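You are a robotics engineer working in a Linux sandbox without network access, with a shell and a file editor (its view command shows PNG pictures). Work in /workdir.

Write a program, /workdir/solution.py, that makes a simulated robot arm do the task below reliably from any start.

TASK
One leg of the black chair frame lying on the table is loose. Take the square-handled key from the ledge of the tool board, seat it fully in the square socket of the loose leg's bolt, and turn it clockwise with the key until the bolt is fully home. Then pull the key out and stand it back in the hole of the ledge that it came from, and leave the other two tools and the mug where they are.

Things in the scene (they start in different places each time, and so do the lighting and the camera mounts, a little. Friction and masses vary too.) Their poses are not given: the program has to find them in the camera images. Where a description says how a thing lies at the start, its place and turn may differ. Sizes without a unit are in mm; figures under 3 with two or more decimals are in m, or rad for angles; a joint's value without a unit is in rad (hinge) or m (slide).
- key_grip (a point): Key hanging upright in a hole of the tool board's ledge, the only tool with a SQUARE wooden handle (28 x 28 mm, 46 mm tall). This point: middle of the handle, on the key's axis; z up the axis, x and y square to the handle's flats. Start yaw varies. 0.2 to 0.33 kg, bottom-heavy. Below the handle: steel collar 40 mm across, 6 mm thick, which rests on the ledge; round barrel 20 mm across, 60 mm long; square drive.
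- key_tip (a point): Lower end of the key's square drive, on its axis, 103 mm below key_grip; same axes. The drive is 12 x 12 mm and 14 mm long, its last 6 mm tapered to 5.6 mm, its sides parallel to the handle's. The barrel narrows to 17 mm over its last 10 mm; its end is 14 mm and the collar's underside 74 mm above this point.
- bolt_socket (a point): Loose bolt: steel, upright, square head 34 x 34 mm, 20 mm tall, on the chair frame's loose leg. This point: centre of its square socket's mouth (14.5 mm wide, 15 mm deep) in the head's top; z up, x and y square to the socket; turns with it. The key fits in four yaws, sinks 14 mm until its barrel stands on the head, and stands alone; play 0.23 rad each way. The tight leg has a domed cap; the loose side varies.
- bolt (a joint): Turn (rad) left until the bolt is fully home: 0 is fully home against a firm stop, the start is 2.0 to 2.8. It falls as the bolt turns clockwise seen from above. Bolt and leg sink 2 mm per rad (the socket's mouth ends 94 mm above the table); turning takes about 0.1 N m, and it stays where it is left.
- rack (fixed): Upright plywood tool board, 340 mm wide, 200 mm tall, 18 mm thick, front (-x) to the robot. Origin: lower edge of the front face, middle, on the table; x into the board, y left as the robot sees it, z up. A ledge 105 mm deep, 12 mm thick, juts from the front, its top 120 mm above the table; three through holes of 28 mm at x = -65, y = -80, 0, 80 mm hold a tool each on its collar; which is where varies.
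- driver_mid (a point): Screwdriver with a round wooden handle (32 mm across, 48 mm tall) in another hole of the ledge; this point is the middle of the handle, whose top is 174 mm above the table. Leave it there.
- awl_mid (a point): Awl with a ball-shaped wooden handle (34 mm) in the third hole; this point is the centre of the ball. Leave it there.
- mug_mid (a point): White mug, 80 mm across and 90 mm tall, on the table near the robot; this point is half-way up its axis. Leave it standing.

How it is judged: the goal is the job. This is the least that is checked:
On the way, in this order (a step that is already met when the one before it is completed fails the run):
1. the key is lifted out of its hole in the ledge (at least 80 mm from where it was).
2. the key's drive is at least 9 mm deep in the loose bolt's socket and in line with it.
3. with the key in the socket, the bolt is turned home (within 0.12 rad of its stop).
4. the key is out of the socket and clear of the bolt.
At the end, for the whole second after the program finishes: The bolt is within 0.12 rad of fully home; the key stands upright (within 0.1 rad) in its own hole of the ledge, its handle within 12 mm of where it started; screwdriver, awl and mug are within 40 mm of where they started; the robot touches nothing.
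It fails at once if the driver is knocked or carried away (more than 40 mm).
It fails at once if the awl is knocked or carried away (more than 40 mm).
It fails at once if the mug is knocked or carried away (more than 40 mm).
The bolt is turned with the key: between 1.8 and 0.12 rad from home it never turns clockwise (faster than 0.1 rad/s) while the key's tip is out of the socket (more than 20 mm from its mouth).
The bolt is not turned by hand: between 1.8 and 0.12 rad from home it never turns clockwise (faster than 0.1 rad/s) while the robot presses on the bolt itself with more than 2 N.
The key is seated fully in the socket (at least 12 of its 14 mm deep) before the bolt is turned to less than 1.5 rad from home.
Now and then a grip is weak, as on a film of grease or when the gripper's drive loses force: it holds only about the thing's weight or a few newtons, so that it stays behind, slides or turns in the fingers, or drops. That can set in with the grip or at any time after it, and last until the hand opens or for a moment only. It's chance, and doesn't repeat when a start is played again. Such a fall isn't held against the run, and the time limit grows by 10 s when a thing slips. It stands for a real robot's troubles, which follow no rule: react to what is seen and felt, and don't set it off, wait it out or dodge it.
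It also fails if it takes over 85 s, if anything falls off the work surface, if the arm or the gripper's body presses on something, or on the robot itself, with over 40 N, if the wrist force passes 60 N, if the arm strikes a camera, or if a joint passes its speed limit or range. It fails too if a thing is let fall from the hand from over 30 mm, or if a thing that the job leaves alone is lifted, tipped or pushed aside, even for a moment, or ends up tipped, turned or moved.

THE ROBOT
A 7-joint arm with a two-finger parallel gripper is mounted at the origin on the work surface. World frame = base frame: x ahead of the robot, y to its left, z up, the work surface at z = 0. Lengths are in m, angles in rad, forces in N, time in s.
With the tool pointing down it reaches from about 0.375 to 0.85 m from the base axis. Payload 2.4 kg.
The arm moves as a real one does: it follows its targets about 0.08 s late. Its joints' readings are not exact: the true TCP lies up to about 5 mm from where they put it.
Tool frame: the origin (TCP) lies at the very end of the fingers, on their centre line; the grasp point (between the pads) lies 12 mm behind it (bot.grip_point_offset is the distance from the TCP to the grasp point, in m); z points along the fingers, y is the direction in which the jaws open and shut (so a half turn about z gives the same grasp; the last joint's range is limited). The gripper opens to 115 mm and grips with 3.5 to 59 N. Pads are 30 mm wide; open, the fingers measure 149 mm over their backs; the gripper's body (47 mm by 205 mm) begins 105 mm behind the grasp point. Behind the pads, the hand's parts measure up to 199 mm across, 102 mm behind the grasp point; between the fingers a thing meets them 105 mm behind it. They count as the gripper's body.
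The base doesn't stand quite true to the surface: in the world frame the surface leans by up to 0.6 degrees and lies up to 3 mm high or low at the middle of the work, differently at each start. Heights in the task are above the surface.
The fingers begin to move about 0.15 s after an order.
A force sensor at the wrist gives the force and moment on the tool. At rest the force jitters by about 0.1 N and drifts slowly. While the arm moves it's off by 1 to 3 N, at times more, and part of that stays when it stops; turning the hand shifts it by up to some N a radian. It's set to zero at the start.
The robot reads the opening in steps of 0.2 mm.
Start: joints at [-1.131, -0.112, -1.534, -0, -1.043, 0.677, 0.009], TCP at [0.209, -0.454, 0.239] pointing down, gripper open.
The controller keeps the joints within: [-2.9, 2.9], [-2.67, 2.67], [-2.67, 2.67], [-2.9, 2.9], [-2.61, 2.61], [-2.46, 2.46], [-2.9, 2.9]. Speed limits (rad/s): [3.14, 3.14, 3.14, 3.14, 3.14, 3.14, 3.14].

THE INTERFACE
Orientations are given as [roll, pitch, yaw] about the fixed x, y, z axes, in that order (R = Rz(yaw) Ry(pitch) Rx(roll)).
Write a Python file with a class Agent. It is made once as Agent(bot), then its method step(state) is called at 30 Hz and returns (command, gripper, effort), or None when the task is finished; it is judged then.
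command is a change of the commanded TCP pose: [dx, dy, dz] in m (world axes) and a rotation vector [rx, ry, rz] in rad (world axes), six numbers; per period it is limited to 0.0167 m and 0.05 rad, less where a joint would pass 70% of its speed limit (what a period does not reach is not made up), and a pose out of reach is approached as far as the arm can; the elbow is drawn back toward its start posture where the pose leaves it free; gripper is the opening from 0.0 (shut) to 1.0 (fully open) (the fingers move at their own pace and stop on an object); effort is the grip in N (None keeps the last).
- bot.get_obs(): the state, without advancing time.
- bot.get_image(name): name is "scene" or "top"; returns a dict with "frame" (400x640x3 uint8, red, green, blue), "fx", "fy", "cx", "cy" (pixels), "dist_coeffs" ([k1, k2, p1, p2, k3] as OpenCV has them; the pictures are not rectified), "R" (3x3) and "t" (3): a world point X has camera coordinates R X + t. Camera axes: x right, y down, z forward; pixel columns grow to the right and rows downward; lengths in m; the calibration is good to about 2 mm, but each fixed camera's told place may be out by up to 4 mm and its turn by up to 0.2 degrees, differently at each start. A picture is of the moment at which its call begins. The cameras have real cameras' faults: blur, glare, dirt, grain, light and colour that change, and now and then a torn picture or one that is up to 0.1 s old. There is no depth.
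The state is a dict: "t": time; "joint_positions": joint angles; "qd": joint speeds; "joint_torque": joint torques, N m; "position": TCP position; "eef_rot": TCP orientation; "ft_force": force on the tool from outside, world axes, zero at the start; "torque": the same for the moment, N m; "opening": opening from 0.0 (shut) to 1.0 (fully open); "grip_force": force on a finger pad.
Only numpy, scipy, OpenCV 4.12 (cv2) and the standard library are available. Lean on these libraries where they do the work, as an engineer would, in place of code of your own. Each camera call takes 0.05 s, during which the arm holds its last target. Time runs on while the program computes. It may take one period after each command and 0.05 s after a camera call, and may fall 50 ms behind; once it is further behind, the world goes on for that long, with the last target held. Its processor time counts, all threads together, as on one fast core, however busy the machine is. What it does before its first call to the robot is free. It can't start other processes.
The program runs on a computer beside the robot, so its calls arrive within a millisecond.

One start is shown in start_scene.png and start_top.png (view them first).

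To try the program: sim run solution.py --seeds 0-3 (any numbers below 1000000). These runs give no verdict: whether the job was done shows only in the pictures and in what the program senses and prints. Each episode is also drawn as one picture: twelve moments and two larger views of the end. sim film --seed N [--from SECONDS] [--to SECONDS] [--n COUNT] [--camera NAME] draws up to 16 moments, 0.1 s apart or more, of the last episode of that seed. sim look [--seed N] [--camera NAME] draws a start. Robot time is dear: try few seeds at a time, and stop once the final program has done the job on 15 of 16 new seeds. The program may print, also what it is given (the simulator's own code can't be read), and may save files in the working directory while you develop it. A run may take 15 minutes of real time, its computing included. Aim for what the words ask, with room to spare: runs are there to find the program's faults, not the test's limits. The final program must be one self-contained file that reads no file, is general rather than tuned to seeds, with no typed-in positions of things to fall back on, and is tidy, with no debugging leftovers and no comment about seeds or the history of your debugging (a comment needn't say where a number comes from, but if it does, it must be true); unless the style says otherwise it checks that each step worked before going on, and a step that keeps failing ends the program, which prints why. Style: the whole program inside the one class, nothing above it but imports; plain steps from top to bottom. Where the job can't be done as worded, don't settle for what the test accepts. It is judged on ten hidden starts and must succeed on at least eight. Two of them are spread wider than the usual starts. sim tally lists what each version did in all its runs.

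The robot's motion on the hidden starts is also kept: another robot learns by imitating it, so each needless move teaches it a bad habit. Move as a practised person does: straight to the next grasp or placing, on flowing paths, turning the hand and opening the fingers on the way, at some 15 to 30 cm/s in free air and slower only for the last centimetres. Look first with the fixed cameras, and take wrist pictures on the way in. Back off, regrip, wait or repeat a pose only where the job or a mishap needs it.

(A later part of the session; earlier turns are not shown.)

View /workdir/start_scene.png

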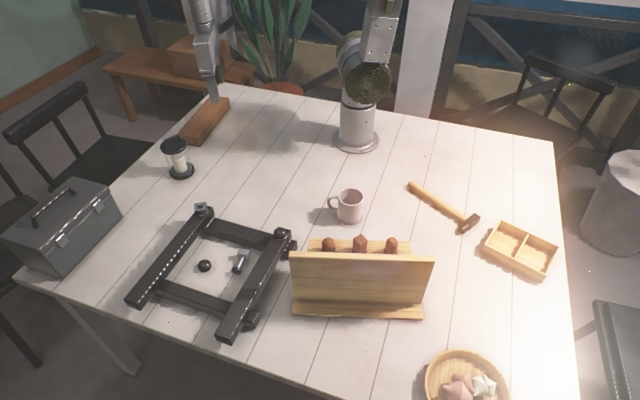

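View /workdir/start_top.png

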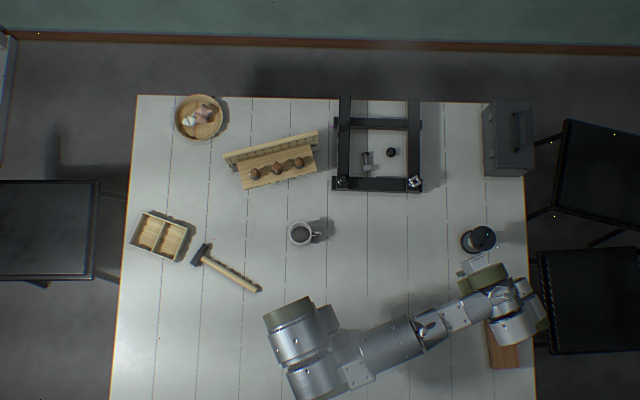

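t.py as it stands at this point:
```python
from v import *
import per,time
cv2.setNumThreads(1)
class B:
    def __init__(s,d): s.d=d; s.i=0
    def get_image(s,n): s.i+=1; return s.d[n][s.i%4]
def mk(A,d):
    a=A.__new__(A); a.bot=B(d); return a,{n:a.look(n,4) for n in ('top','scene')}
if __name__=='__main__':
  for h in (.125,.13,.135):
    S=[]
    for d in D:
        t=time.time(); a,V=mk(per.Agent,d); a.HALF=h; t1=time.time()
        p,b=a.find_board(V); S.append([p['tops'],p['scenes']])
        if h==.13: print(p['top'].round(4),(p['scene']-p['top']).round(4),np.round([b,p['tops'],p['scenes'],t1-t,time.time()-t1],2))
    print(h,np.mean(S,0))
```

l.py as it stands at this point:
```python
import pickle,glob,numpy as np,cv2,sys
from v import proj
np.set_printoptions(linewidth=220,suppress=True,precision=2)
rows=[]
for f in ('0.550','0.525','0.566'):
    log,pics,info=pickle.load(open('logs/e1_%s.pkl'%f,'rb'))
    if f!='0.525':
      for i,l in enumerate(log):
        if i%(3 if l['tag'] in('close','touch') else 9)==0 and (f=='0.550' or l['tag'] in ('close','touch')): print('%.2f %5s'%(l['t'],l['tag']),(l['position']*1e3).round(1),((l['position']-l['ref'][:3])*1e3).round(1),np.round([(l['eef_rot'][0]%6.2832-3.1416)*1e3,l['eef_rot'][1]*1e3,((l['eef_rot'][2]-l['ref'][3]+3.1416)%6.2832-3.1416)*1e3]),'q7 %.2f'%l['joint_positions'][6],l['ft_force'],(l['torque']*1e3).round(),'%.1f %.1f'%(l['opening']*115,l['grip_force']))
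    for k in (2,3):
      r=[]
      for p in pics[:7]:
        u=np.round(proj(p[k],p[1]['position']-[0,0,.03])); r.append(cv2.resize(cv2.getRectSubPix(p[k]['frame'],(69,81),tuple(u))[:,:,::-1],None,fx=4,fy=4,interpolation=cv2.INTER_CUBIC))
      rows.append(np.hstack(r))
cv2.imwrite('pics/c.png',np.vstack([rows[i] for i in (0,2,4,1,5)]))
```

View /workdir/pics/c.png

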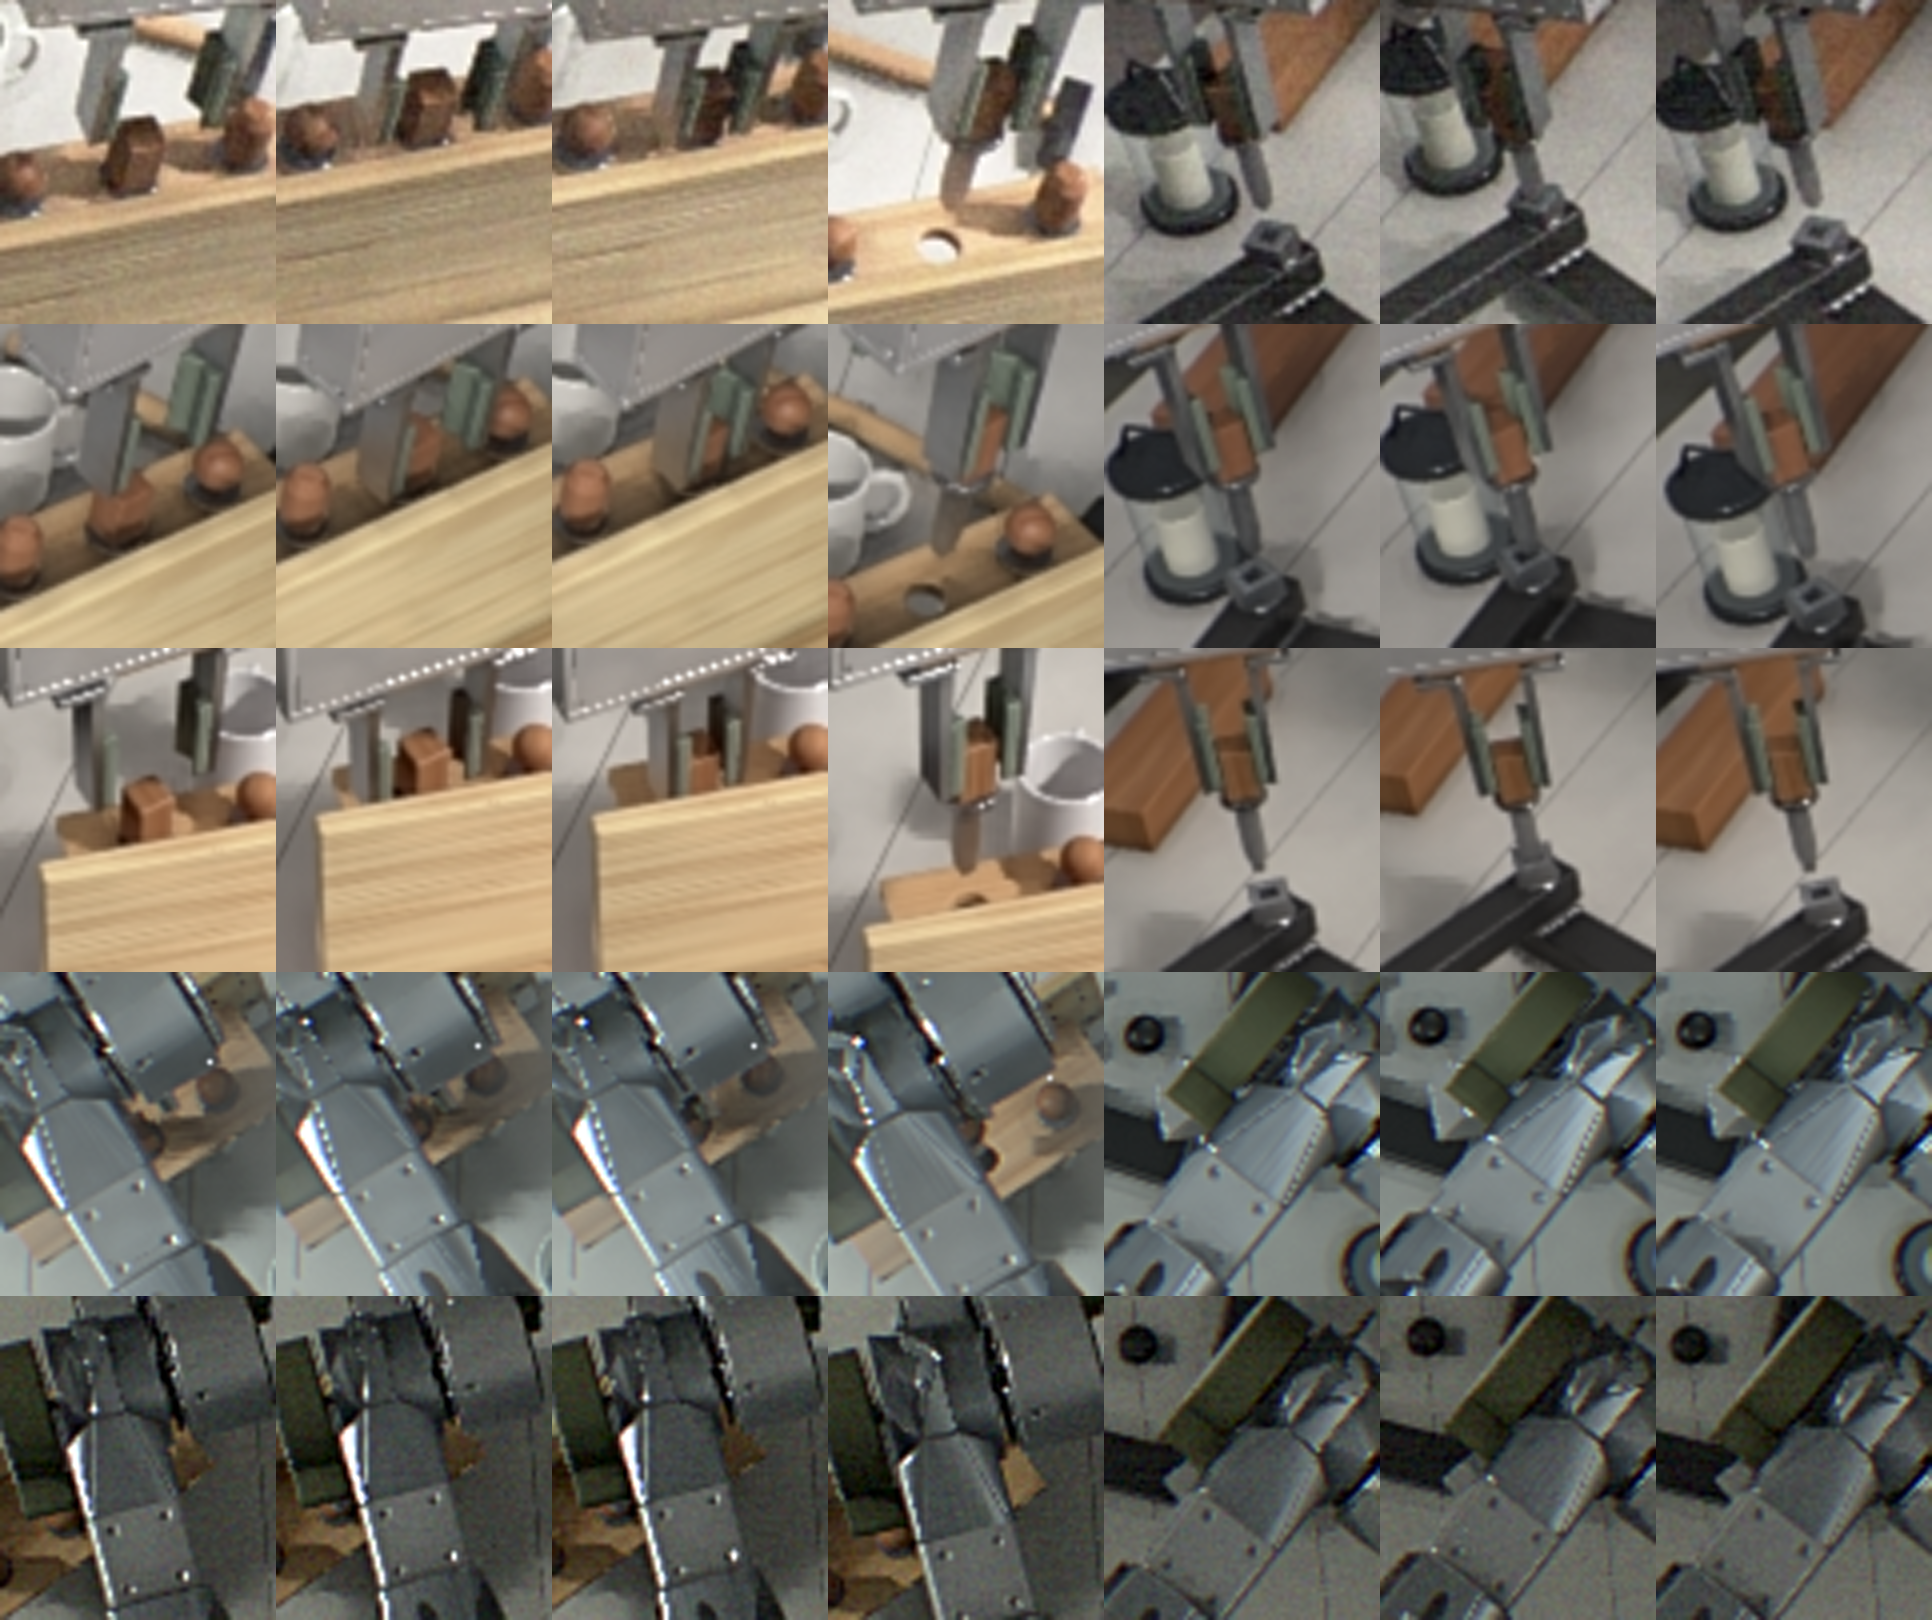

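```bash
cd /workdir; cat > vis.py <<'E'
import cv2
import numpy as np
from scipy.interpolate import BSpline
from scipy.spatial.transform import Rotation


class Agent:
    # ------------------------------------------------------------------ seeing

    def look(self, name, count):
        """Average a few pictures and split them into lightness, redness and warmth."""
        shots = [self.bot.get_image(name) for _ in range(count)]
        view = dict(shots[-1], name=name, eye=-shots[-1]["R"].T @ shots[-1]["t"])
        rgb = sum(np.float32(shot["frame"]) for shot in shots) / count
        brightest_neighbour = cv2.dilate(rgb, np.uint8([[1, 1, 1], [1, 0, 1], [1, 1, 1]]))
        rgb = np.where(rgb > brightest_neighbour + 40, cv2.medianBlur(rgb, 3), rgb)
        planes = list(cv2.split(rgb))
        for channel, fringe in zip((0, 2), self.COLOUR_FRINGE[name]):
            zoom = cv2.getRotationMatrix2D((view["cx"], view["cy"]), 0, 1 / (1 + fringe))
            planes[channel] = cv2.warpAffine(planes[channel], zoom, rgb.shape[1::-1], flags=cv2.INTER_CUBIC,
                                             borderMode=cv2.BORDER_REPLICATE)
        red, green, blue = planes
        light = np.sqrt(np.maximum(0.25 * red + 0.6 * green + 0.15 * blue, 0) + 10)
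        view["colour"] = cv2.merge([light, (red - 1.5 * green + 0.5 * blue) / light, (red - blue) / light])
        return view

    COLOUR_FRINGE = {"top": (0.0036, -0.0042), "scene": (0.0002, -0.0009)}

    @staticmethod
    def project(view, points):
        """Pixels of world points in an array of any shape (cv2.projectPoints is too slow for whole grids)."""
        cam = points @ view["R"].T + view["t"]
        x, y = cam[..., 0] / cam[..., 2], cam[..., 1] / cam[..., 2]
        k1, k2, p1, p2, k3 = view["dist_coeffs"]
        r2 = x * x + y * y
        gain = 1 + r2 * (k1 + r2 * (k2 + r2 * k3))
        u = view["fx"] * (x * gain + 2 * p1 * x * y + p2 * (r2 + 2 * x * x)) + view["cx"]
        v = view["fy"] * (y * gain + 2 * p2 * x * y + p1 * (r2 + 2 * y * y)) + view["cy"]
        return np.stack([u, v], axis=-1).astype(np.float32)

    def shifted(self, view, point, pixels):
        """The point at the same height that shows so many pixels away."""
        steps = self.project(view, point + 0.01 * np.eye(3)[:2]) - self.project(view, point)
        return point + np.append(np.linalg.solve(steps.T, pixels) * 0.01, 0)

    def plan_view(self, view, image, xs, ys, z):
        """The image as it lies on the level plane at height z: rows along x, columns along y."""
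        grid = np.stack(np.broadcast_arrays(xs[:, None], ys[None, :], z), axis=-1)
        return cv2.remap(image, self.project(view, grid), None, cv2.INTER_LINEAR, borderMode=cv2.BORDER_REPLICATE)

    @staticmethod
    def place(points, pose):
        """Model points moved to a pose (x, y, z, yaw)."""
        return np.asarray(points) @ Rotation.from_euler("z", pose[3]).as_matrix().T + pose[:3]

    @staticmethod
    def box(xs, ys, zs):
        return np.array([[x, y, z] for x in xs for y in ys for z in zs])

    @staticmethod
    def lathe(*profile):
        """Points on a round body given by (radius, z) pairs."""
        return np.array([[r * np.cos(a), r * np.sin(a), z] for r, z in profile for a in np.arange(16) * np.pi / 8])

    def block_faces(self, view, pose, half, low, high):
        """The faces of an upright square block that the camera sees, the top last."""
        sides = [self.place(self.box([half], [-half, half], [low, high]), pose + [0, 0, 0, quarter * np.pi / 2])
                 for quarter in range(4)]
        seen = [side for side in sides if (side.mean(axis=0) - pose[:3])[:2] @ (view["eye"] - side[0])[:2] > 0]
        return seen + [self.place(self.box([-half, half], [-half, half], [high]), pose)]

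    def match(self, view, centre, half, shapes, reach, stride=1, front=(), behind=(), backdrop=None):
        """Slide drawn shapes over the patch around a world point, fitting their colours by least squares.

        A shape is a list of convex parts (world points), painted in order. Parts in `front` hide the patch;
        parts `behind` and a `backdrop` picture explain the background. Shapes move `reach` steps of `stride`
        thirds of a pixel each way. Returns each shape's least log misfit and its shift in pixels.
        """
        fine, pad = 3, reach * stride
        size = 2 * np.array(half) + 1
        middle = np.round(self.project(view, centre))
        shifts = np.mgrid[-reach:reach + 1, -reach:reach + 1].reshape(2, -1).T * stride

        def draw(part):
            pixels = (self.project(view, part) - middle + half) * fine + 1 + pad
            canvas = np.zeros(size[::-1] * fine + 2 * pad, np.uint8)
            return cv2.fillConvexPoly(canvas, cv2.convexHull(np.int32(pixels * 16)), 1, shift=4)

        def sample(masks, offsets):
            soft = np.array([cv2.GaussianBlur(np.float32(mask), None, 0.7 * fine) for mask in masks])
            cuts = [soft[:, pad + 1 - v::fine, pad + 1 - u::fine][:, :size[1], :size[0]] for u, v in offsets]
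            return np.reshape(cuts, (len(offsets), len(masks), -1))

        def cut(picture):
            patch = cv2.getRectSubPix(picture["colour"], tuple(size), middle.tolist()).reshape(-1, 3)
            return patch - patch.mean(axis=0)

        v, u = np.float32(np.mgrid[-1:1:size[1] * 1j, -1:1:size[0] * 1j].reshape(2, -1))
        ground = [np.ones_like(u), u, v] + [sample([draw(part)], [(0, 0)])[0, 0] for part in behind]
        ground = np.array(ground + (list(cut(backdrop).T) if backdrop else []))
        free = np.ones_like(u)
        for part in front:
            free *= sample([draw(part)], [(0, 0)])[0, 0] < 0.05
        patch = cut(view) * free[:, None]
        misfits = []
        for shape in shapes:
            masks = np.array([draw(part) for part in shape[::-1]])
            layers = sample(masks & (masks.cumsum(axis=0) == 1), shifts)
            cover = layers.sum(axis=1, keepdims=True)
            basis = np.concatenate([layers, (cover - layers[:, -1:]) * [u, v], (1 - cover) * ground], axis=1) * free
            normal = np.float64(basis @ basis.transpose(0, 2, 1)) + 1e-3 * np.eye(basis.shape[1])
            moments = np.float64(basis @ patch)
            left = (patch ** 2).sum(axis=0) - (moments * np.linalg.solve(normal, moments)).sum(axis=1)
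            misfits.append(np.log(np.maximum(left, 1e-3)).sum(axis=1))
        return np.min(misfits, axis=1), shifts[np.argmin(misfits, axis=1)] / fine

    def fit_edges(self, view, edges, pose, steps, reach):
        """Grid search, coarse to fine, for the x, y and yaw at which model edges lie on the picture's edges."""
        slopes = [cv2.Scharr(view["colour"], -1, *order) for order in ((1, 0), (0, 1))]
        share = np.linspace(0.12, 0.88, 8, dtype=np.float32)[:, None]
        for count, scale in ((reach, 1), (2, 0.4), (2, 0.15)):
            grid = np.mgrid[-count:count + 1, -count:count + 1, 0:1, -2:3].reshape(4, -1).T
            poses = pose + grid * scale * np.array([steps[0], steps[0], 0, steps[1]])
            turns = Rotation.from_euler("z", poses[:, 3]).as_matrix().transpose(0, 2, 1)
            ends = self.project(view, edges @ turns[:, None] + poses[:, None, None, :3])
            along = ends[:, :, 1] - ends[:, :, 0]
            pixels = (ends[:, :, :1] + share * along[:, :, None]).reshape(len(poses), -1, 2)
            du, dv = (cv2.remap(slope, pixels, None, cv2.INTER_CUBIC).reshape(len(poses), -1, len(share), 3).mean(axis=2)
                      for slope in slopes)
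            along /= np.linalg.norm(along, axis=-1, keepdims=True)
            contrast = np.linalg.norm(du * along[..., 1:] - dv * along[..., :1], axis=-1)
            pose = poses[np.sqrt(contrast).sum(axis=1).argmax()]
        return pose

    def find_board(self, views):
        """The tool board's pose as each camera sees it: first its wooden outline, then its edges."""
        cell = 0.006
        xs, ys = np.arange(0.15, 1.0, cell), np.arange(-0.75, 0.75, cell)
        wood = {}
        for name, view in views.items():
            warmth = cv2.GaussianBlur(view["colour"][..., 2] / view["colour"][..., 0], None, 1)
            plan = self.plan_view(view, warmth, xs, ys, self.LEDGE_TOP)
            wood[name] = np.clip((plan - np.median(plan[10:-40, 40:-40])) / 0.2, 0, 1)
        gx, gy = np.mgrid[-36:37, -36:37] * cell
        best, pose = 0.2, None
        for yaw in np.arange(-1.5, 1.5, 0.06):
            x, y = gx * np.cos(yaw) + gy * np.sin(yaw), gy * np.cos(yaw) - gx * np.sin(yaw)
            inside = (x > -0.105) & (x < 0.035) & (abs(y) < np.where(x > 0, 0.17, 0.135))
            around = (x > -0.135) & (x < 0.07) & (abs(y) < np.where(x > -0.02, 0.2, 0.165)) & ~inside
            score = cv2.filter2D(wood["top"] * wood["scene"], -1, np.float32(inside / inside.sum()))
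            score -= cv2.filter2D(wood["top"], -1, np.float32(around / around.sum()))
            _, peak, _, (col, row) = cv2.minMaxLoc(score)
            if peak > best:
                best, pose = peak, np.array([xs[row], ys[col], 0.0, yaw])
        if pose is None:
            raise RuntimeError("the tool board is not to be seen")
        edges = np.array([self.box(*edge) for side in (-1, 1) for edge in (
            ([-0.105], [0, 0.135 * side], [self.LEDGE_TOP]), ([-0.105, -0.04], [0.135 * side], [self.LEDGE_TOP]),
            ([0], [0, 0.17 * side], [0.2]), ([0.018], [0, 0.17 * side], [0.2]), ([0, 0.018], [0.17 * side], [0.2]))])
        top = self.fit_edges(views["top"], edges, pose, (0.003, 0.03), 5)
        return {"top": top, "scene": self.fit_edges(views["scene"], edges, top, (0.003, 0.01), 6)}

    LEDGE_TOP = 0.12

    def find_key(self, views, boards):
        """The handle's pose as each camera sees it, from the best way to share three holes among three tools."""
        yaws = np.arange(12) * np.pi / 24
        collar = self.lathe((0.019, -0.029), (0.019, -0.023))
        driver = [collar, self.lathe((0.013, -0.023), (0.0155, 0.01), (0.01, 0.024)), self.lathe((0.01, 0.024))]
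        awl = [collar, self.lathe(*[(0.0165 * np.cos(a), 0.0165 * np.sin(a) - 0.006) for a in np.linspace(-1.4, 1.4, 9)])]
        misfit, grips = np.zeros((3, len(yaws) + 2)), {name: [] for name in views}
        for name, view in views.items():
            ledge = self.place(self.box([-0.105, 0], [-0.135, 0.135], [self.LEDGE_TOP]), boards[name])
            wall = self.place(self.box([0, 0.018], [-0.17, 0.17], [0, 0.2]), boards[name])
            half, front = ((9, 9), []) if name == "top" else ((12, 14), [wall])
            for hole, y in enumerate((-0.08, 0.0, 0.08)):
                grip = self.place([-0.065, y, self.LEDGE_TOP + 0.029], boards[name])
                shapes = [[collar + grip] + self.block_faces(view, np.append(grip, yaw), 0.013, -0.023, 0.023) for yaw in yaws]
                shapes += [[part + grip for part in tool] for tool in (driver, awl)]
                costs, shifts = self.match(view, grip, half, shapes, 4, front=front, behind=[ledge])
                misfit[hole] += costs
                grips[name].append(grip)
        as_key, as_driver, as_awl = misfit[:, :-2].min(axis=1), misfit[:, -2], misfit[:, -1]
        totals = [as_key[i] + min(as_driver[i - 1] + as_awl[i - 2], as_driver[i - 2] + as_awl[i - 1]) for i in range(3)]
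        hole = int(np.argmin(totals))
        self.margin = np.sort(totals)[1] - min(totals)
        yaw = self.best_yaw(misfit[hole, :-2])
        return {name: np.append(grips[name][hole], yaw) for name in views}

    @staticmethod
    def best_yaw(misfits):
        """The yaw of least misfit, between samples spread evenly over a quarter turn."""
        weights = np.exp(-8 * (misfits - misfits.min()))
        return np.angle(weights @ np.exp(2j * np.pi * np.arange(len(misfits)) / len(misfits))) / 4

    def find_socket(self, views):
        """The socket's pose as each camera sees it: a bright square ring with a dark middle, on the dark frame."""
        cell, height = 0.002, 0.099
        xs, ys = np.arange(0.2, 0.9, cell), np.arange(-0.7, 0.7, cell)
        plans = {name: self.plan_view(view, view["colour"][..., 0], xs, ys, height) for name, view in views.items()}
        gx, gy = np.mgrid[-12:13, -12:13] * cell
        yaws = np.arange(8) * np.pi / 16
        sizes = [np.maximum(abs(gx * np.cos(a) + gy * np.sin(a)), abs(gy * np.cos(a) - gx * np.sin(a))) for a in yaws]
        rings = [cv2.GaussianBlur(np.float32((size > 0.00725) & (size < 0.017)), None, 0.8) for size in sizes]
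        scores = np.array([np.pad(cv2.matchTemplate(plans["top"], ring, cv2.TM_CCOEFF_NORMED), 12) for ring in rings])
        hollow = cv2.GaussianBlur(np.float32(np.hypot(gx, gy) > 0.008), None, 1)[6:-6, 6:-6]
        hollows = np.pad(cv2.matchTemplate(plans["scene"], hollow, cv2.TM_CCOEFF_NORMED), 6)
        near = np.ones((19, 19), np.uint8)
        total = scores.max(axis=0) + 0.5 * cv2.dilate(hollows, near)
        _, peak, _, (col, row) = cv2.minMaxLoc(total)
        t2 = total.copy(); t2[max(0,row-12):row+12, max(0,col-12):col+12] = 0; self.bm = (peak, t2.max())
        if peak < 0.85:
            raise RuntimeError("the loose bolt is not to be seen")
        edges = np.array([self.place(self.box([half], [-half, half], [0]), [0, 0, 0, quarter * np.pi / 2])
                          for half in (0.00725, 0.017) for quarter in range(4)])
        guess = np.array([xs[row], ys[col], height, yaws[scores[:, row, col].argmax()]])
        top = self.fit_edges(views["top"], edges, guess, (0.001, 0.06), 2)
        self.top0 = guess[3]
        _, _, _, (across, down) = cv2.minMaxLoc(hollows[row - 9:row + 10, col - 9:col + 10])
        guess = top + [(down - 9) * cell, (across - 9) * cell, 0, 0]
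        return {"top": top, "scene": self.fit_edges(views["scene"], edges, guess, (0.0007, 0.03), 2)}

    def sight_key(self, tip, yaw, view=None):
        """How far from `tip` the held key's tip shows in the scene picture (pixels)."""
        view = view or self.look("scene", 2)
        fingers = [self.place(self.box([-0.021, 0.021], [0.013 * side, 0.034 * side], [0.086, 0.2]), np.append(tip, yaw)) for side in (-1, 1)]

        def key(at, lean=np.zeros(3)):
            parts = [self.lathe((0.003, 0), (0.0065, 0.006), (0.0065, 0.014)),
                     self.lathe((0.008, 0.014), (0.0095, 0.024), (0.0095, 0.074)),
                     self.lathe((0.0195, 0.074), (0.0195, 0.08)),
                     self.place(self.box([-0.0135, 0.0135], [-0.0135, 0.0135], [0.08, 0.126]), [0, 0, 0, yaw])]
            parts += [self.place(self.box([-0.015, 0.015], [0.014 * side, 0.027 * side], [0.092, 0.2]), [0,0,0, yaw]) for side in (-1, 1)]
            side = np.sign((view["eye"]-at)[:2] @ [-np.sin(yaw), np.cos(yaw)])
            parts = parts[:3] + ([parts[4], parts[3], parts[5]] if side > 0 else [parts[5], parts[3], parts[4]])
            return [part + at for part in parts]
        c, (shift,) = self.match(view, tip + [0, 0, 0.035], (16, 22), [key(tip)], 8, 3, backdrop=self.views["scene"])
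        at = self.shifted(view, tip, shift)
        c, (rest,) = self.match(view, at + [0, 0, 0.04], (13, 18), [key(at)], 3, backdrop=self.views["scene"])
        return shift + rest, key(self.shifted(view, at, rest))
E
cat > t5.py <<'E'
from t import *
import vis
np.set_printoptions(linewidth=200,suppress=True,precision=3)
for d in D:
    t0=time.time();a,V=mk(vis.Agent,d); t1=time.time();b=a.find_board(V);t2=time.time(); k=a.find_key(V,b);t3=time.time(); s=a.find_socket(V);t4=time.time()
    print(k['top'],(k['scene']-k['top'])[:2]*1e3,'%.2f'%a.margin,s['top'],(s['scene']-s['top'])[[0,1,3]]*1e3,np.array(a.bm),round(a.top0,2),np.diff([t0,t1,t2,t3,t4]))
rows=[]
for f in ('0.550','0.525','0.566'):
    log,pics,info=pickle.load(open('logs/e1_%s.pkl'%f,'rb'))
    a,V=mk(vis.Agent,D[['0.550','0.525','0.566'].index(f)]); a.views=V; r=[]
    for tag,st,sc,tp in pics[3:]:
        a.bot=B({'scene':[sc]*4}); tip=st['position']-[0,0,.092]; t=time.time()
        sh,parts=a.sight_key(tip,st['eef_rot'][2]); print(tag,sh,round(time.time()-t,3),st['position'])
        u=np.round(proj(sc,tip+[0,0,.05])); im=cv2.resize(cv2.getRectSubPix(sc['frame'],(45,57),tuple(u))[:,:,::-1],None,fx=8,fy=8,interpolation=cv2.INTER_CUBIC)
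        for p in parts: cv2.polylines(im,[cv2.convexHull(np.int32((proj(sc,p)-u+[22.5,28.5])*8))],True,(0,255,0))
        r.append(im)
    rows.append(np.hstack(r))
cv2.imwrite('pics/c.png',np.vstack(rows))
E
OMP_NUM_THREADS=1 python3 t5.py
```

View /workdir/pics/c.png

```text
[0.55  0.326 0.149 0.501] [-13.735  -1.675] 2.29 [ 0.467 -0.405  0.099  0.121] [ -8.7   -3.83 -13.5 ] [1.341 0.931] 0.2 [0.027 0.213 0.16  0.074]
[ 0.525  0.276  0.149 -0.675] [11.509 -8.497] 4.62 [ 0.468 -0.382  0.099  1.057] [ 8.42  -5.895 93.   ] [1.313 0.956] 0.98 [0.019 0.226 0.163 0.061]
[0.566 0.111 0.149 0.777] [-4.225  3.944] 1.98 [ 0.371 -0.345  0.099  0.604] [ 1.72 10.21 93.  ] [1.286 0.946] 0.59 [0.018 0.219 0.179 0.067]
[0.659 0.179 0.149 0.532] [ 2.25  -0.041] 3.97 [ 0.618 -0.042  0.099  0.928] [ 2.775 -0.91  93.   ] [1.288 0.973] 0.98 [0.017 0.225 0.174 0.058]
[ 0.507  0.44   0.149 -0.499] [3.068 2.689] 2.09 [ 0.398 -0.425  0.099  0.767] [ 7.93   8.175 48.   ] [1.265 1.016] 0.79 [0.018 0.225 0.166 0.063]
[ 0.606  0.237  0.149 -0.1  ] [-0.89   3.931] 2.46 [ 0.448 -0.313  0.099  0.725] [-1.61 -1.02 76.5 ] [1.326 1.011] 0.79 [0.017 0.222 0.163 0.054]
[0.568 0.219 0.149 0.262] [2.735 5.376] 4.57 [ 0.616 -0.002  0.099  1.006] [ 2.6    1.895 76.5  ] [1.277 1.027] 0.98 [0.017 0.231 0.168 0.067]
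[0.479 0.283 0.149 0.33 ] [7.819 2.176] 2.87 [ 0.507 -0.115  0.099  0.544] [  7.505   1.825 -57.   ] [1.266 0.944] 0.59 [0.022 0.221 0.166 0.057]
[0.546 0.291 0.149 0.509] [-4.884  4.127] 3.14 [ 0.529 -0.235  0.099  0.538] [-2.065  2.595 37.5  ] [1.29 0.94] 0.59 [0.019 0.237 0.177 0.066]
[ 0.485  0.224  0.149 -0.262] [-2.604  2.126] 2.67 [ 0.628 -0.07   0.099  1.051] [-4.875  3.895 52.5  ] [1.292 0.885] 0.98 [0.02  0.225 0.177 0.063]
[ 0.654  0.14   0.149 -0.709] [3.631 3.974] 3.88 [ 0.464 -0.257  0.099  0.725] [ 4.07   3.685 36.   ] [1.328 0.95 ] 0.79 [0.017 0.221 0.17  0.066]
[ 0.544  0.231  0.149 -0.592] [8.55 0.45] 2.29 [ 0.437 -0.009  0.099  0.333] [  8.6   -1.93 -54.  ] [1.363 0.941] 0.39 [0.018 0.231 0.151 0.054]
lift [-0.333 -5.667] 0.074 [0.549 0.325 0.25 ]
carry [ 1.    -3.667] 0.042 [ 0.467 -0.405  0.212]
touch [ 0.667 -4.   ] 0.036 [ 0.468 -0.406  0.172]
up [ 0.667 -4.   ] 0.036 [ 0.466 -0.406  0.209]
spin [ 0.333 -2.667] 0.038 [ 0.466 -0.405  0.209]
lift [-1.  0.] 0.037 [0.525 0.276 0.25 ]
carry [-0.667  0.333] 0.036 [ 0.468 -0.382  0.212]
touch [-0.667  0.333] 0.036 [ 0.468 -0.382  0.191]
up [-0.667  0.   ] 0.034 [ 0.468 -0.382  0.228]
spin [0.    0.333] 0.035 [ 0.468 -0.382  0.229]
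lift [ 0.667 -0.667] 0.039 [0.567 0.111 0.25 ]
carry [ 1.    -0.333] 0.034 [ 0.371 -0.346  0.211]
touch [ 1.    -0.333] 0.034 [ 0.37  -0.344  0.174]
up [ 1.    -0.333] 0.035 [ 0.371 -0.346  0.211]
spin [1.333 0.667] 0.035 [ 0.371 -0.346  0.212]
```

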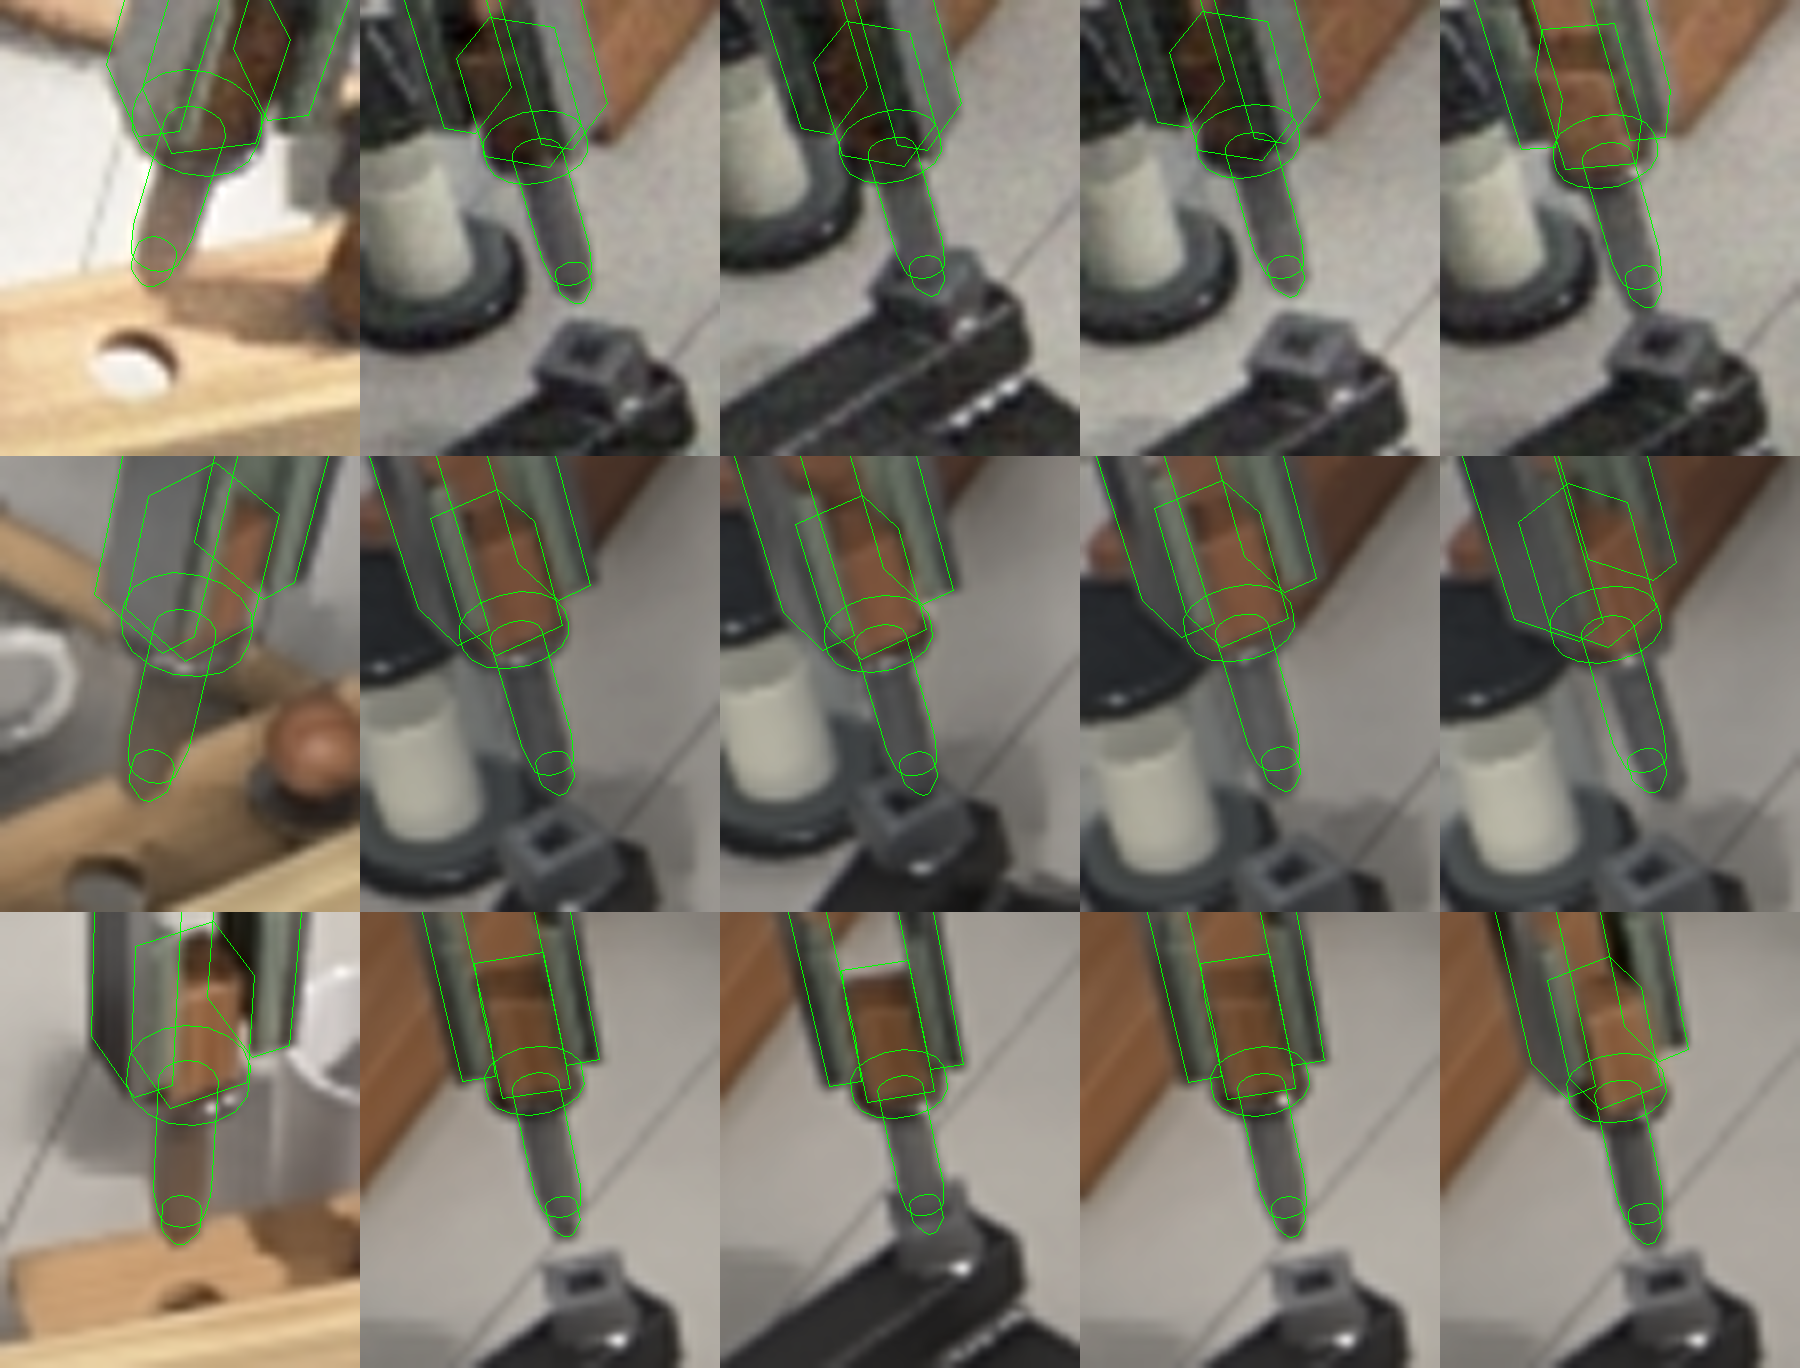

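```bash
cd /workdir; python3 - <<'E'
s=open('vis.py').read()
see=s[s.index("    # ------------------------------------------------------------------ seeing"):s.index("    def sight_key")]
see=see.replace('''    COLOUR_FRINGE = {"top": (0.0036, -0.0042), "scene": (0.0002, -0.0009)}

''','').replace("    LEDGE_TOP = 0.12\n\n","")
import re
see=re.sub(r" *(t2 = total|self.top0|self.margin).*\n","",see)
see=see.replace("cell, height = 0.002, 0.099","cell, height = 0.002, self.MOUTH_HEIGHT")
head='''import cv2
import numpy as np
from scipy.ndimage import gaussian_filter1d
from scipy.spatial.transform import Rotation


class Agent:
    """Takes the square key from the tool board, drives the chair's loose bolt home and puts the key back.

    The steps are generators that yield once per control period after setting `aim`, the hand's
    target (x, y, z, yaw, tilt about the jaw axis), and `gap`, the fingers' opening.
    """

    PERIOD = 1 / 30
    QUARTER = np.pi / 2
    LEDGE_TOP = 0.12
    MOUTH_HEIGHT = 0.099      # the loose bolt's socket at the start
    SOCKET_DEPTH = 0.014
    HANG = 0.093              # from the TCP down to the tip of the held key
    FULL_GAP = 0.115
    OPEN_GAP = 0.056          # clears the handle and its neighbours
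    GRIP_FORCE = 50.0
    COLOUR_FRINGE = {"top": (0.0036, -0.0042), "scene": (0.0002, -0.0009)}  # red and blue scale against green

    class KeyLost(Exception):
        """The fingers no longer hold the key."""

    def __init__(self, bot):
        self.bot = bot
        self.gap = self.FULL_GAP
        self.holding = False
        self.steps = self.job()

    def step(self, state):
        self.state = state
        try:
            next(self.steps)
        except StopIteration:
            return None
        except RuntimeError as reason:
            print("Giving up:", reason)
            return None
        move = self.aim[:3] - self.sent[:3]
        turn = (self.attitude(self.aim) * self.attitude(self.sent).inv()).as_rotvec()
        self.sent = self.aim.copy()
        return np.concatenate([move, turn]), self.gap / self.FULL_GAP, self.GRIP_FORCE

    # ------------------------------------------------------------------ the job

    def job(self):
        self.survey()
        stand, bolt_home = self.at_ledge, False
        for _ in range(6):
            try:
                yield from self.take_key(stand)
                if not bolt_home:
                    if stand is self.at_ledge:
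                        yield from self.seat_key()
                    yield from self.turn_bolt()
                    bolt_home = True
                yield from self.return_key()
                return
            except self.KeyLost:
                print("The key slipped from the fingers.")
                self.holding = False
                stand = min((self.at_ledge, self.at_bolt), key=lambda pose: np.linalg.norm(pose[:2] - self.aim[:2]))
                if np.linalg.norm(stand[:2] - self.aim[:2]) > 0.02:
                    raise RuntimeError("dropped")
        raise RuntimeError("the key keeps slipping")

    def survey(self):
        """Find the board, the key and the socket, and plan the hand's poses at both ends."""
        self.views = {name: self.look(name, 3) for name in ("top", "scene")}
        self.boards = self.find_board(self.views)
        self.handles = self.find_key(self.views, self.boards)
        self.sockets = self.find_socket(self.views)
        self.state = self.bot.get_obs()
        self.aim = np.array([*self.state["position"], self.state["eef_rot"][2] % (2 * np.pi), 0.0])
        self.sent = self.aim.copy()

        handle, socket = self.fuse(self.handles), self.fuse(self.sockets)
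        grasp_yaw = self.nearest_yaw(handle[3], self.boards["top"][3] + np.pi)
        self.at_ledge = np.array([*handle[:2], handle[2] - 0.103 + self.HANG, grasp_yaw, 0.0])
        # Start the turn with the last joint wound back far enough to finish in one sweep.
        wound = np.arctan2(socket[1], socket[0]) + np.pi + np.array([1.35, 1.8])
        start_yaw = self.nearest_yaw(socket[3], np.clip(grasp_yaw, *wound))
        self.at_bolt = np.array([*socket[:2], socket[2] - self.SOCKET_DEPTH + self.HANG, start_yaw, 0.0])
        self.turned = 0.0

    def take_key(self, stand):
        """Come down over the upright key's handle and grip it."""
        self.gap = self.OPEN_GAP
        if np.linalg.norm(self.aim[:2] - stand[:2]) > 0.02:
            route = self.route(self.raised(stand, 0.09))
        else:
            yield from self.wait_until(lambda: self.opening() > self.OPEN_GAP - 0.004, 1.0)
            route = []
        yield from self.follow(route + [self.raised(stand, 0.004)], end_speed=0.03)
        yield from self.follow([stand], speed=0.03)
        yield from self.grip()

    def grip(self):
        """Close the fingers, giving way sideways so that the key is not forced against its seat."""
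        self.gap = 0.0
        yield from self.wait(0.15)
        self.tare()
        openings = []
        while len(openings) < 45 and (len(openings) < 10 or np.ptp(openings[-5:]) > 0.0003):
            self.give_way()
            openings.append(self.opening())
            yield
        if self.opening() < 0.02:
            raise self.KeyLost
        self.holding = True

    def seat_key(self):
        """Carry the key to the bolt, line it up in the scene picture and lower it into the socket."""
        mouth = self.sockets["scene"][:3]
        top = self.raised(self.aim, self.clear_height() - self.aim[2])
        hover = self.raised(self.at_bolt, self.SOCKET_DEPTH + 0.035)
        yield from self.follow([top] + self.route(self.raised(hover, 0.04), top) + [hover])
        sideways, away, slope = yield from self.sight_key(mouth + [0, 0, 0.035])
        # The picture cannot tell too far from too high, so a small offset is shared between the two.
        share = 0.35 if abs(away) < 0.012 else 0.0
        target = self.at_bolt.copy()
        target[:2] -= self.level_offset(mouth, sideways, share * away)
        target[2] -= (1 - share) * away * slope
        for attempt in range(5):
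            yield from self.follow([self.raised(target, self.SOCKET_DEPTH + 0.006)], end_speed=0.02)
            yield from self.press_down(target[2] - 0.02)
            sideways, away, slope = yield from self.sight_key(mouth)
            if away * slope < -0.0095 and abs(sideways) < 0.005:
                self.at_bolt[:] = self.aim
                return
            target = self.raised(self.aim, -self.SOCKET_DEPTH - 0.002)
            yield from self.follow([self.raised(self.aim, 0.004)])
            target[:2] -= self.level_offset(mouth, sideways, away)
        raise RuntimeError("the key does not go into the socket")

    def turn_bolt(self):
        """Turn clockwise, following the bolt down, until the stop is felt."""
        rate, stalled = 0.0, 0
        while stalled < 4:
            force, moment = self.load()
            if self.opening() > 0.031 or self.state["joint_positions"][6] > 2.7:
                raise RuntimeError("turned in fingers")
            wanted = 1.3 if self.turned < 1.8 else 0.55
            rate = min(wanted, rate + 0.15) if rate < wanted else rate - 0.1
            if moment[2] > 0.3:
                rate = np.clip(0.6 - moment[2], -0.3, 0.3) * 0.5
            stalled = stalled + 1 if moment[2] > 0.45 else 0
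            self.turned += rate * self.PERIOD
            self.aim[3] -= rate * self.PERIOD
            self.aim[2] -= (0.002 * rate + 0.0006 * np.clip(5 - force[2], -10, 5)) * self.PERIOD
            self.give_way()
            self.at_bolt[:] = self.aim
            yield from self.tick()
        yield from self.follow([self.aim + [0, 0, 0.001, 0.1, 0]])
        self.at_bolt[:] = self.raised(self.aim, -0.001)

    def return_key(self):
        """Carry the key back, lower it into its hole, let go and withdraw."""
        hole = self.handles["scene"][:3] - [0, 0, 0.029]
        hover = self.raised(self.at_ledge, 0.074 + 0.035)
        top = self.raised(self.aim, 0.1)
        yield from self.follow([top] + self.route(self.raised(hover, self.clear_height() - hover[2]), top) + [hover])
        sideways, away, slope = yield from self.sight_key(hole + [0, 0, 0.035])
        target = self.at_ledge.copy()
        target[:2] -= self.level_offset(hole, sideways, 0.0)
        yield from self.follow([self.raised(target, 0.08)], end_speed=0.05)
        yield from self.press_down(target[2] - 0.012, fast_above=target[2] + 0.008)
        if self.aim[2] > target[2] + 0.04:
            raise RuntimeError("the key does not go into its hole")
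        self.holding = False
        self.gap = self.OPEN_GAP - 0.006
        yield from self.wait_until(lambda: self.opening() > 0.044, 1.0)
        yield from self.follow([self.raised(self.aim, 0.09)])

    # ------------------------------------------------------------------ moving and feeling

    @staticmethod
    def attitude(pose):
        return Rotation.from_euler("xyz", [np.pi, pose[4], pose[3]])

    @staticmethod
    def raised(pose, height):
        return pose + np.array([0, 0, height, 0, 0])

    def nearest_yaw(self, yaw, wanted):
        return yaw + self.QUARTER * np.round((wanted - yaw) / self.QUARTER)

    def opening(self):
        return self.state["opening"] * self.FULL_GAP

    def tare(self):
        self.zero = self.state["ft_force"], self.state["torque"]

    def load(self):
        return self.state["ft_force"] - self.zero[0], self.state["torque"] - self.zero[1]

    def tick(self):
        yield
        if self.holding and self.opening() < 0.02:
            raise self.KeyLost

    def wait(self, seconds):
        for _ in range(round(seconds / self.PERIOD)):
            yield from self.tick()

    def wait_until(self, done, seconds):
        for _ in range(round(seconds / self.PERIOD)):
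            if done():
                return
            yield from self.tick()

    def clear_height(self):
        """TCP height at which the key passes over the tools, and over the board if the way leads past it."""
        board = self.boards["top"]
        behind = (self.at_bolt[:2] - board[:2]) @ [np.cos(board[3]), np.sin(board[3])] > -0.04
        return self.HANG + (0.245 if behind else 0.215)

    def route(self, goal, start=None):
        """Waypoints straight to a goal, bowed outward where they would come too near the base."""
        points = np.linspace(self.aim if start is None else start, goal, 12)
        radius = np.linalg.norm(points[:, :2], axis=1)
        bow = max(0.0, min(0.41, radius[0], radius[-1]) - radius.min()) * np.sin(np.linspace(0, np.pi, 12))
        points[:, :2] *= (1 + bow / radius)[:, None]
        return list(points[1:])

    def follow(self, waypoints, speed=0.28, end_speed=0.0):
        """Pass along the waypoints in one movement with rounded corners."""
        weights, acceleration = np.array([1, 1, 1, 0.22, 0.3]), 0.7
        corners = np.array([self.aim, *waypoints])
        marks = np.append(0, np.cumsum(np.linalg.norm(np.diff(corners, axis=0) * weights, axis=1)))
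        if marks[-1] < 1e-4:
            return
        even = np.linspace(0, marks[-1], max(20, int(marks[-1] / 0.002)))
        path = np.array([np.interp(even, marks, column) for column in corners.T]).T
        path = np.pad(path, ((40, 40), (0, 0)), "reflect", reflect_type="odd")
        path = gaussian_filter1d(path, 10, axis=0)[40:-40]
        lengths = np.linalg.norm(np.diff(path, axis=0) * weights, axis=1)
        along = np.append(0, np.cumsum(lengths))
        bend = np.linalg.norm(np.gradient(np.gradient(path * weights, along, axis=0), along, axis=0), axis=1)
        squared = np.minimum(speed ** 2, acceleration / (bend + 1e-6))
        squared[[0, -1]] = 0, end_speed ** 2
        gain = 2 * acceleration * along
        squared = np.minimum.accumulate(squared - gain) + gain
        squared = np.minimum.accumulate((squared + gain)[::-1])[::-1] - gain
        speeds = np.sqrt(np.maximum(squared, 0))
        times = np.append(0, np.cumsum(2 * lengths / (speeds[1:] + speeds[:-1])))
        for t in np.linspace(0, times[-1], int(times[-1] / self.PERIOD) + 2)[1:]:
            self.aim = np.array([np.interp(t, times, column) for column in path.T])
            yield from self.tick()

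    def give_way(self):
        """Yield to a sideways push on the key, read from the wrist moment, which is quieter than the force."""
        _, moment = self.load()
        push = np.array([-moment[1], moment[0]]) / 0.29
        size = np.linalg.norm(push)
        if size > 0.3:
            self.aim[:2] += push / size * min(0.004 * (size - 0.3), 0.02) * self.PERIOD

    def press_down(self, floor, fast_above=np.inf):
        """Lower the key, giving way sideways, until it bears a steady push or the hand reaches `floor`."""
        resting, touching = 0, False
        while resting < 4 and self.aim[2] > floor:
            push = self.load()[0][2]
            if push > 3 and not touching:
                self.aim[2] = max(self.aim[2], self.state["position"][2] - 0.0005)
            touching = push > (1.5 if touching else 3)
            free_speed = np.clip(0.02 + 3 * (self.aim[2] - fast_above), 0.02, 0.06)
            self.aim[2] -= (0.0008 * (7 - push) if touching else free_speed) * self.PERIOD
            resting = resting + 1 if push > 5 else 0
            self.give_way()
            yield from self.tick()

'''
tail='''    def fuse(self, poses):
        """One pose from both cameras' sight lines and the known height."""
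        matrix, vector = np.diag([0, 0, 1.5]), np.array([0, 0, 1.5 * poses["top"][2]])
        for name, pose in poses.items():
            ray = pose[:3] - self.views[name]["eye"]
            across = np.eye(3) - np.outer(ray, ray) / (ray @ ray)
            matrix, vector = matrix + across, vector + across @ pose[:3]
        return np.append(np.linalg.solve(matrix, vector), poses["top"][3])

    def level_offset(self, point, sideways, away):
        """A level vector from its parts across and along the scene camera's line of sight to a point."""
        ray = (point - self.views["scene"]["eye"])[:2]
        ray /= np.linalg.norm(ray)
        return away * ray + sideways * np.array([-ray[1], ray[0]])

    def sight_key(self, expected):
        """Where the held key's tip shows in the scene picture, taken to be level with the expected point.

        Returns the offset across and along the line of sight, and that line's slope.
        """
        free = self.aim[2] > self.at_bolt[2] + 0.03
        yield from self.wait(0.17 if free else 0)
        if free:
            self.tare()
        view = self.look("scene", 2)
        yaw = self.aim[3]
        near = np.sign((view["eye"] - expected)[:2] @ [-np.sin(yaw), np.cos(yaw)])
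        key = [self.lathe((0.003, 0), (0.0065, 0.006), (0.0065, 0.014)),
               self.lathe((0.008, 0.014), (0.0095, 0.024), (0.0095, 0.074)),
               self.lathe((0.0195, 0.074), (0.0195, 0.08)),
               self.box([-0.0135, 0.0135], [-0.0135, 0.0135], [0.08, 0.126])]
        far_finger, near_finger = (self.box([-0.015, 0.015], [0.014 * side, 0.027 * side], [self.HANG, 0.2]) for side in (-near, near))
        in_hand = key[:3] + [far_finger, key[3], near_finger]
        slid = key[:3] + [far_finger + [0, 0, 0.02], key[3], near_finger + [0, 0, 0.02]]
        shapes = [[self.place(part, np.append(expected, yaw)) for part in parts] for parts in (in_hand, slid)]
        misfits, shifts = self.match(view, expected + [0, 0, 0.035], (16, 22), shapes, 8, 3, backdrop=self.views["scene"])
        tip = self.shifted(view, expected, shifts[misfits.argmin()])
        fingers = [self.place(self.box([-0.021, 0.021], [0.012 * side, 0.031 * side], [self.HANG - 0.005, 0.2]), np.append(tip, yaw))
                   for side in (-1, 1)]
        shape = [self.place(part, np.append(tip, yaw)) for part in key]
        _, (shift,) = self.match(view, tip + [0, 0, 0.035], (10, 14), [shape], 5, front=fingers, backdrop=self.views["scene"])
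        offset = (self.shifted(view, tip, shift) - expected)[:2]
        ray = expected - view["eye"]
        return offset @ self.level_offset(expected, 1, 0), offset @ self.level_offset(expected, 0, 1), -ray[2] / np.linalg.norm(ray[:2])
'''
open('solution.py','w').write(head+see+tail)
E
cat > dev.py <<'E'
import sys; sys.path.insert(0,'/workdir')
import solution, numpy as np, pickle, os
np.set_printoptions(precision=4,suppress=True,linewidth=200)
class Agent(solution.Agent):
    def __init__(s,bot):
        super().__init__(bot); s.log=[]; s.shots=[]; s.notes=[]; s.last=''
        outer=s
        class B:
            grip_point_offset=bot.grip_point_offset
            def get_obs(_): return bot.get_obs()
            def get_image(_,n):
                im=bot.get_image(n); outer.shots.append((n,len(outer.log),im)); return im
        s.bot=B()
    def sight_key(s,e,*a,**k):
        r=yield from super().sight_key(e,*a,**k)
        s.notes.append((len(s.log),e,s.aim.copy(),s.state['position'],r)); print('  sight t=%.1f'%s.state['t'],np.round(np.array(r[:2])*1e3,1),s.state['position'])
        return r
    def step(s,st):
        r=super().step(st)
        g=s.steps; names=[]
        while g is not None and g.gi_frame: names.append(g.gi_code.co_name); g=g.gi_yieldfrom
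        tag='/'.join(n for n in names[1:] if n!='tick')
        if tag.split('/')[0]!=s.last: s.last=tag.split('/')[0]; print('%.1f %s'%(st['t'],s.last),end='; ')
        s.log.append(dict(st,aim=s.aim.copy() if hasattr(s,'aim') else None,tag=tag))
        if r is None:
            info={k:getattr(s,k,None) for k in ('boards','handles','sockets','at_ledge','at_bolt','turned')}
            name='logs/d_%.4f.pkl'%st['joint_positions'][0] if info['handles'] is None else 'logs/d_%d_%d.pkl'%tuple(info['handles']['top'][:2]*100)
            pickle.dump(dict(log=s.log,shots=s.shots,notes=s.notes,info=info),open(name,'wb')); print('\n',name,'turned',info['turned'])
        return r
E
sim run dev.py --seeds 0-3
```

```text
seed 0: ran (21.83 s, 0.47 s of it while the program computed)
  peaks (forces smoothed over 0.04 s; joint_speed as a share of its limit): {'wrist_N': 9.44, 'joint_speed': 0.4}
  printed:
    0.0 take_key; 5.6 seat_key;   sight t=9.8 [-1.7  9.9] [ 0.4655 -0.4064  0.2327]
      sight t=14.5 [ -2.7 -15.2] [ 0.4658 -0.4062  0.1794]
    14.5 turn_bolt; Giving up: turned in fingers
    20.5 ; 
     logs/d_54_32.pkl turned 3.579070081619107
seed 1: stopped at 85.00 s: out of time (85.0 s, 0.44 s of it while the program computed)
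  peaks (forces smoothed over 0.04 s; joint_speed as a share of its limit): {'wrist_N': 5.51, 'joint_speed': 0.2}
  printed:
    0.0 take_key; 5.6 seat_key;   sight t=9.5 [1.6 2.3] [ 0.475  -0.391   0.2356]
seed 2: ran (23.96 s, 0.49 s of it while the program computed)
  peaks (forces smoothed over 0.04 s; joint_speed as a share of its limit): {'wrist_N': 13.03, 'joint_speed': 0.4}
  printed:
    0.0 take_key; 5.1 seat_key;   sight t=8.4 [1.7 4.2] [ 0.3718 -0.3429  0.2296]
      sight t=15.6 [ -0.6 -13.2] [ 0.368  -0.3419  0.1788]
    15.6 turn_bolt; Giving up: turned in fingers
    22.7 ; 
     logs/d_56_11.pkl turned 4.101621387391017
seed 3: stopped at 85.00 s: out of time (85.0 s, 0.37 s of it while the program computed)
  peaks (forces smoothed over 0.04 s; joint_speed as a share of its limit): {'wrist_N': 14.97, 'joint_speed': 0.2}
  printed:
    0.0 take_key; 6.1 seat_key;   sight t=10.8 [7.2 2.8] [ 0.4029 -0.4288  0.2352]
seed 0 drawn, picture: /workdir/pics/film_19_0.png
seed 1 drawn, picture: /workdir/pics/film_19_1.png
seed 2 drawn, picture: /workdir/pics/film_19_2.png
seed 3 drawn, picture: /workdir/pics/film_19_3.png
4 run
```

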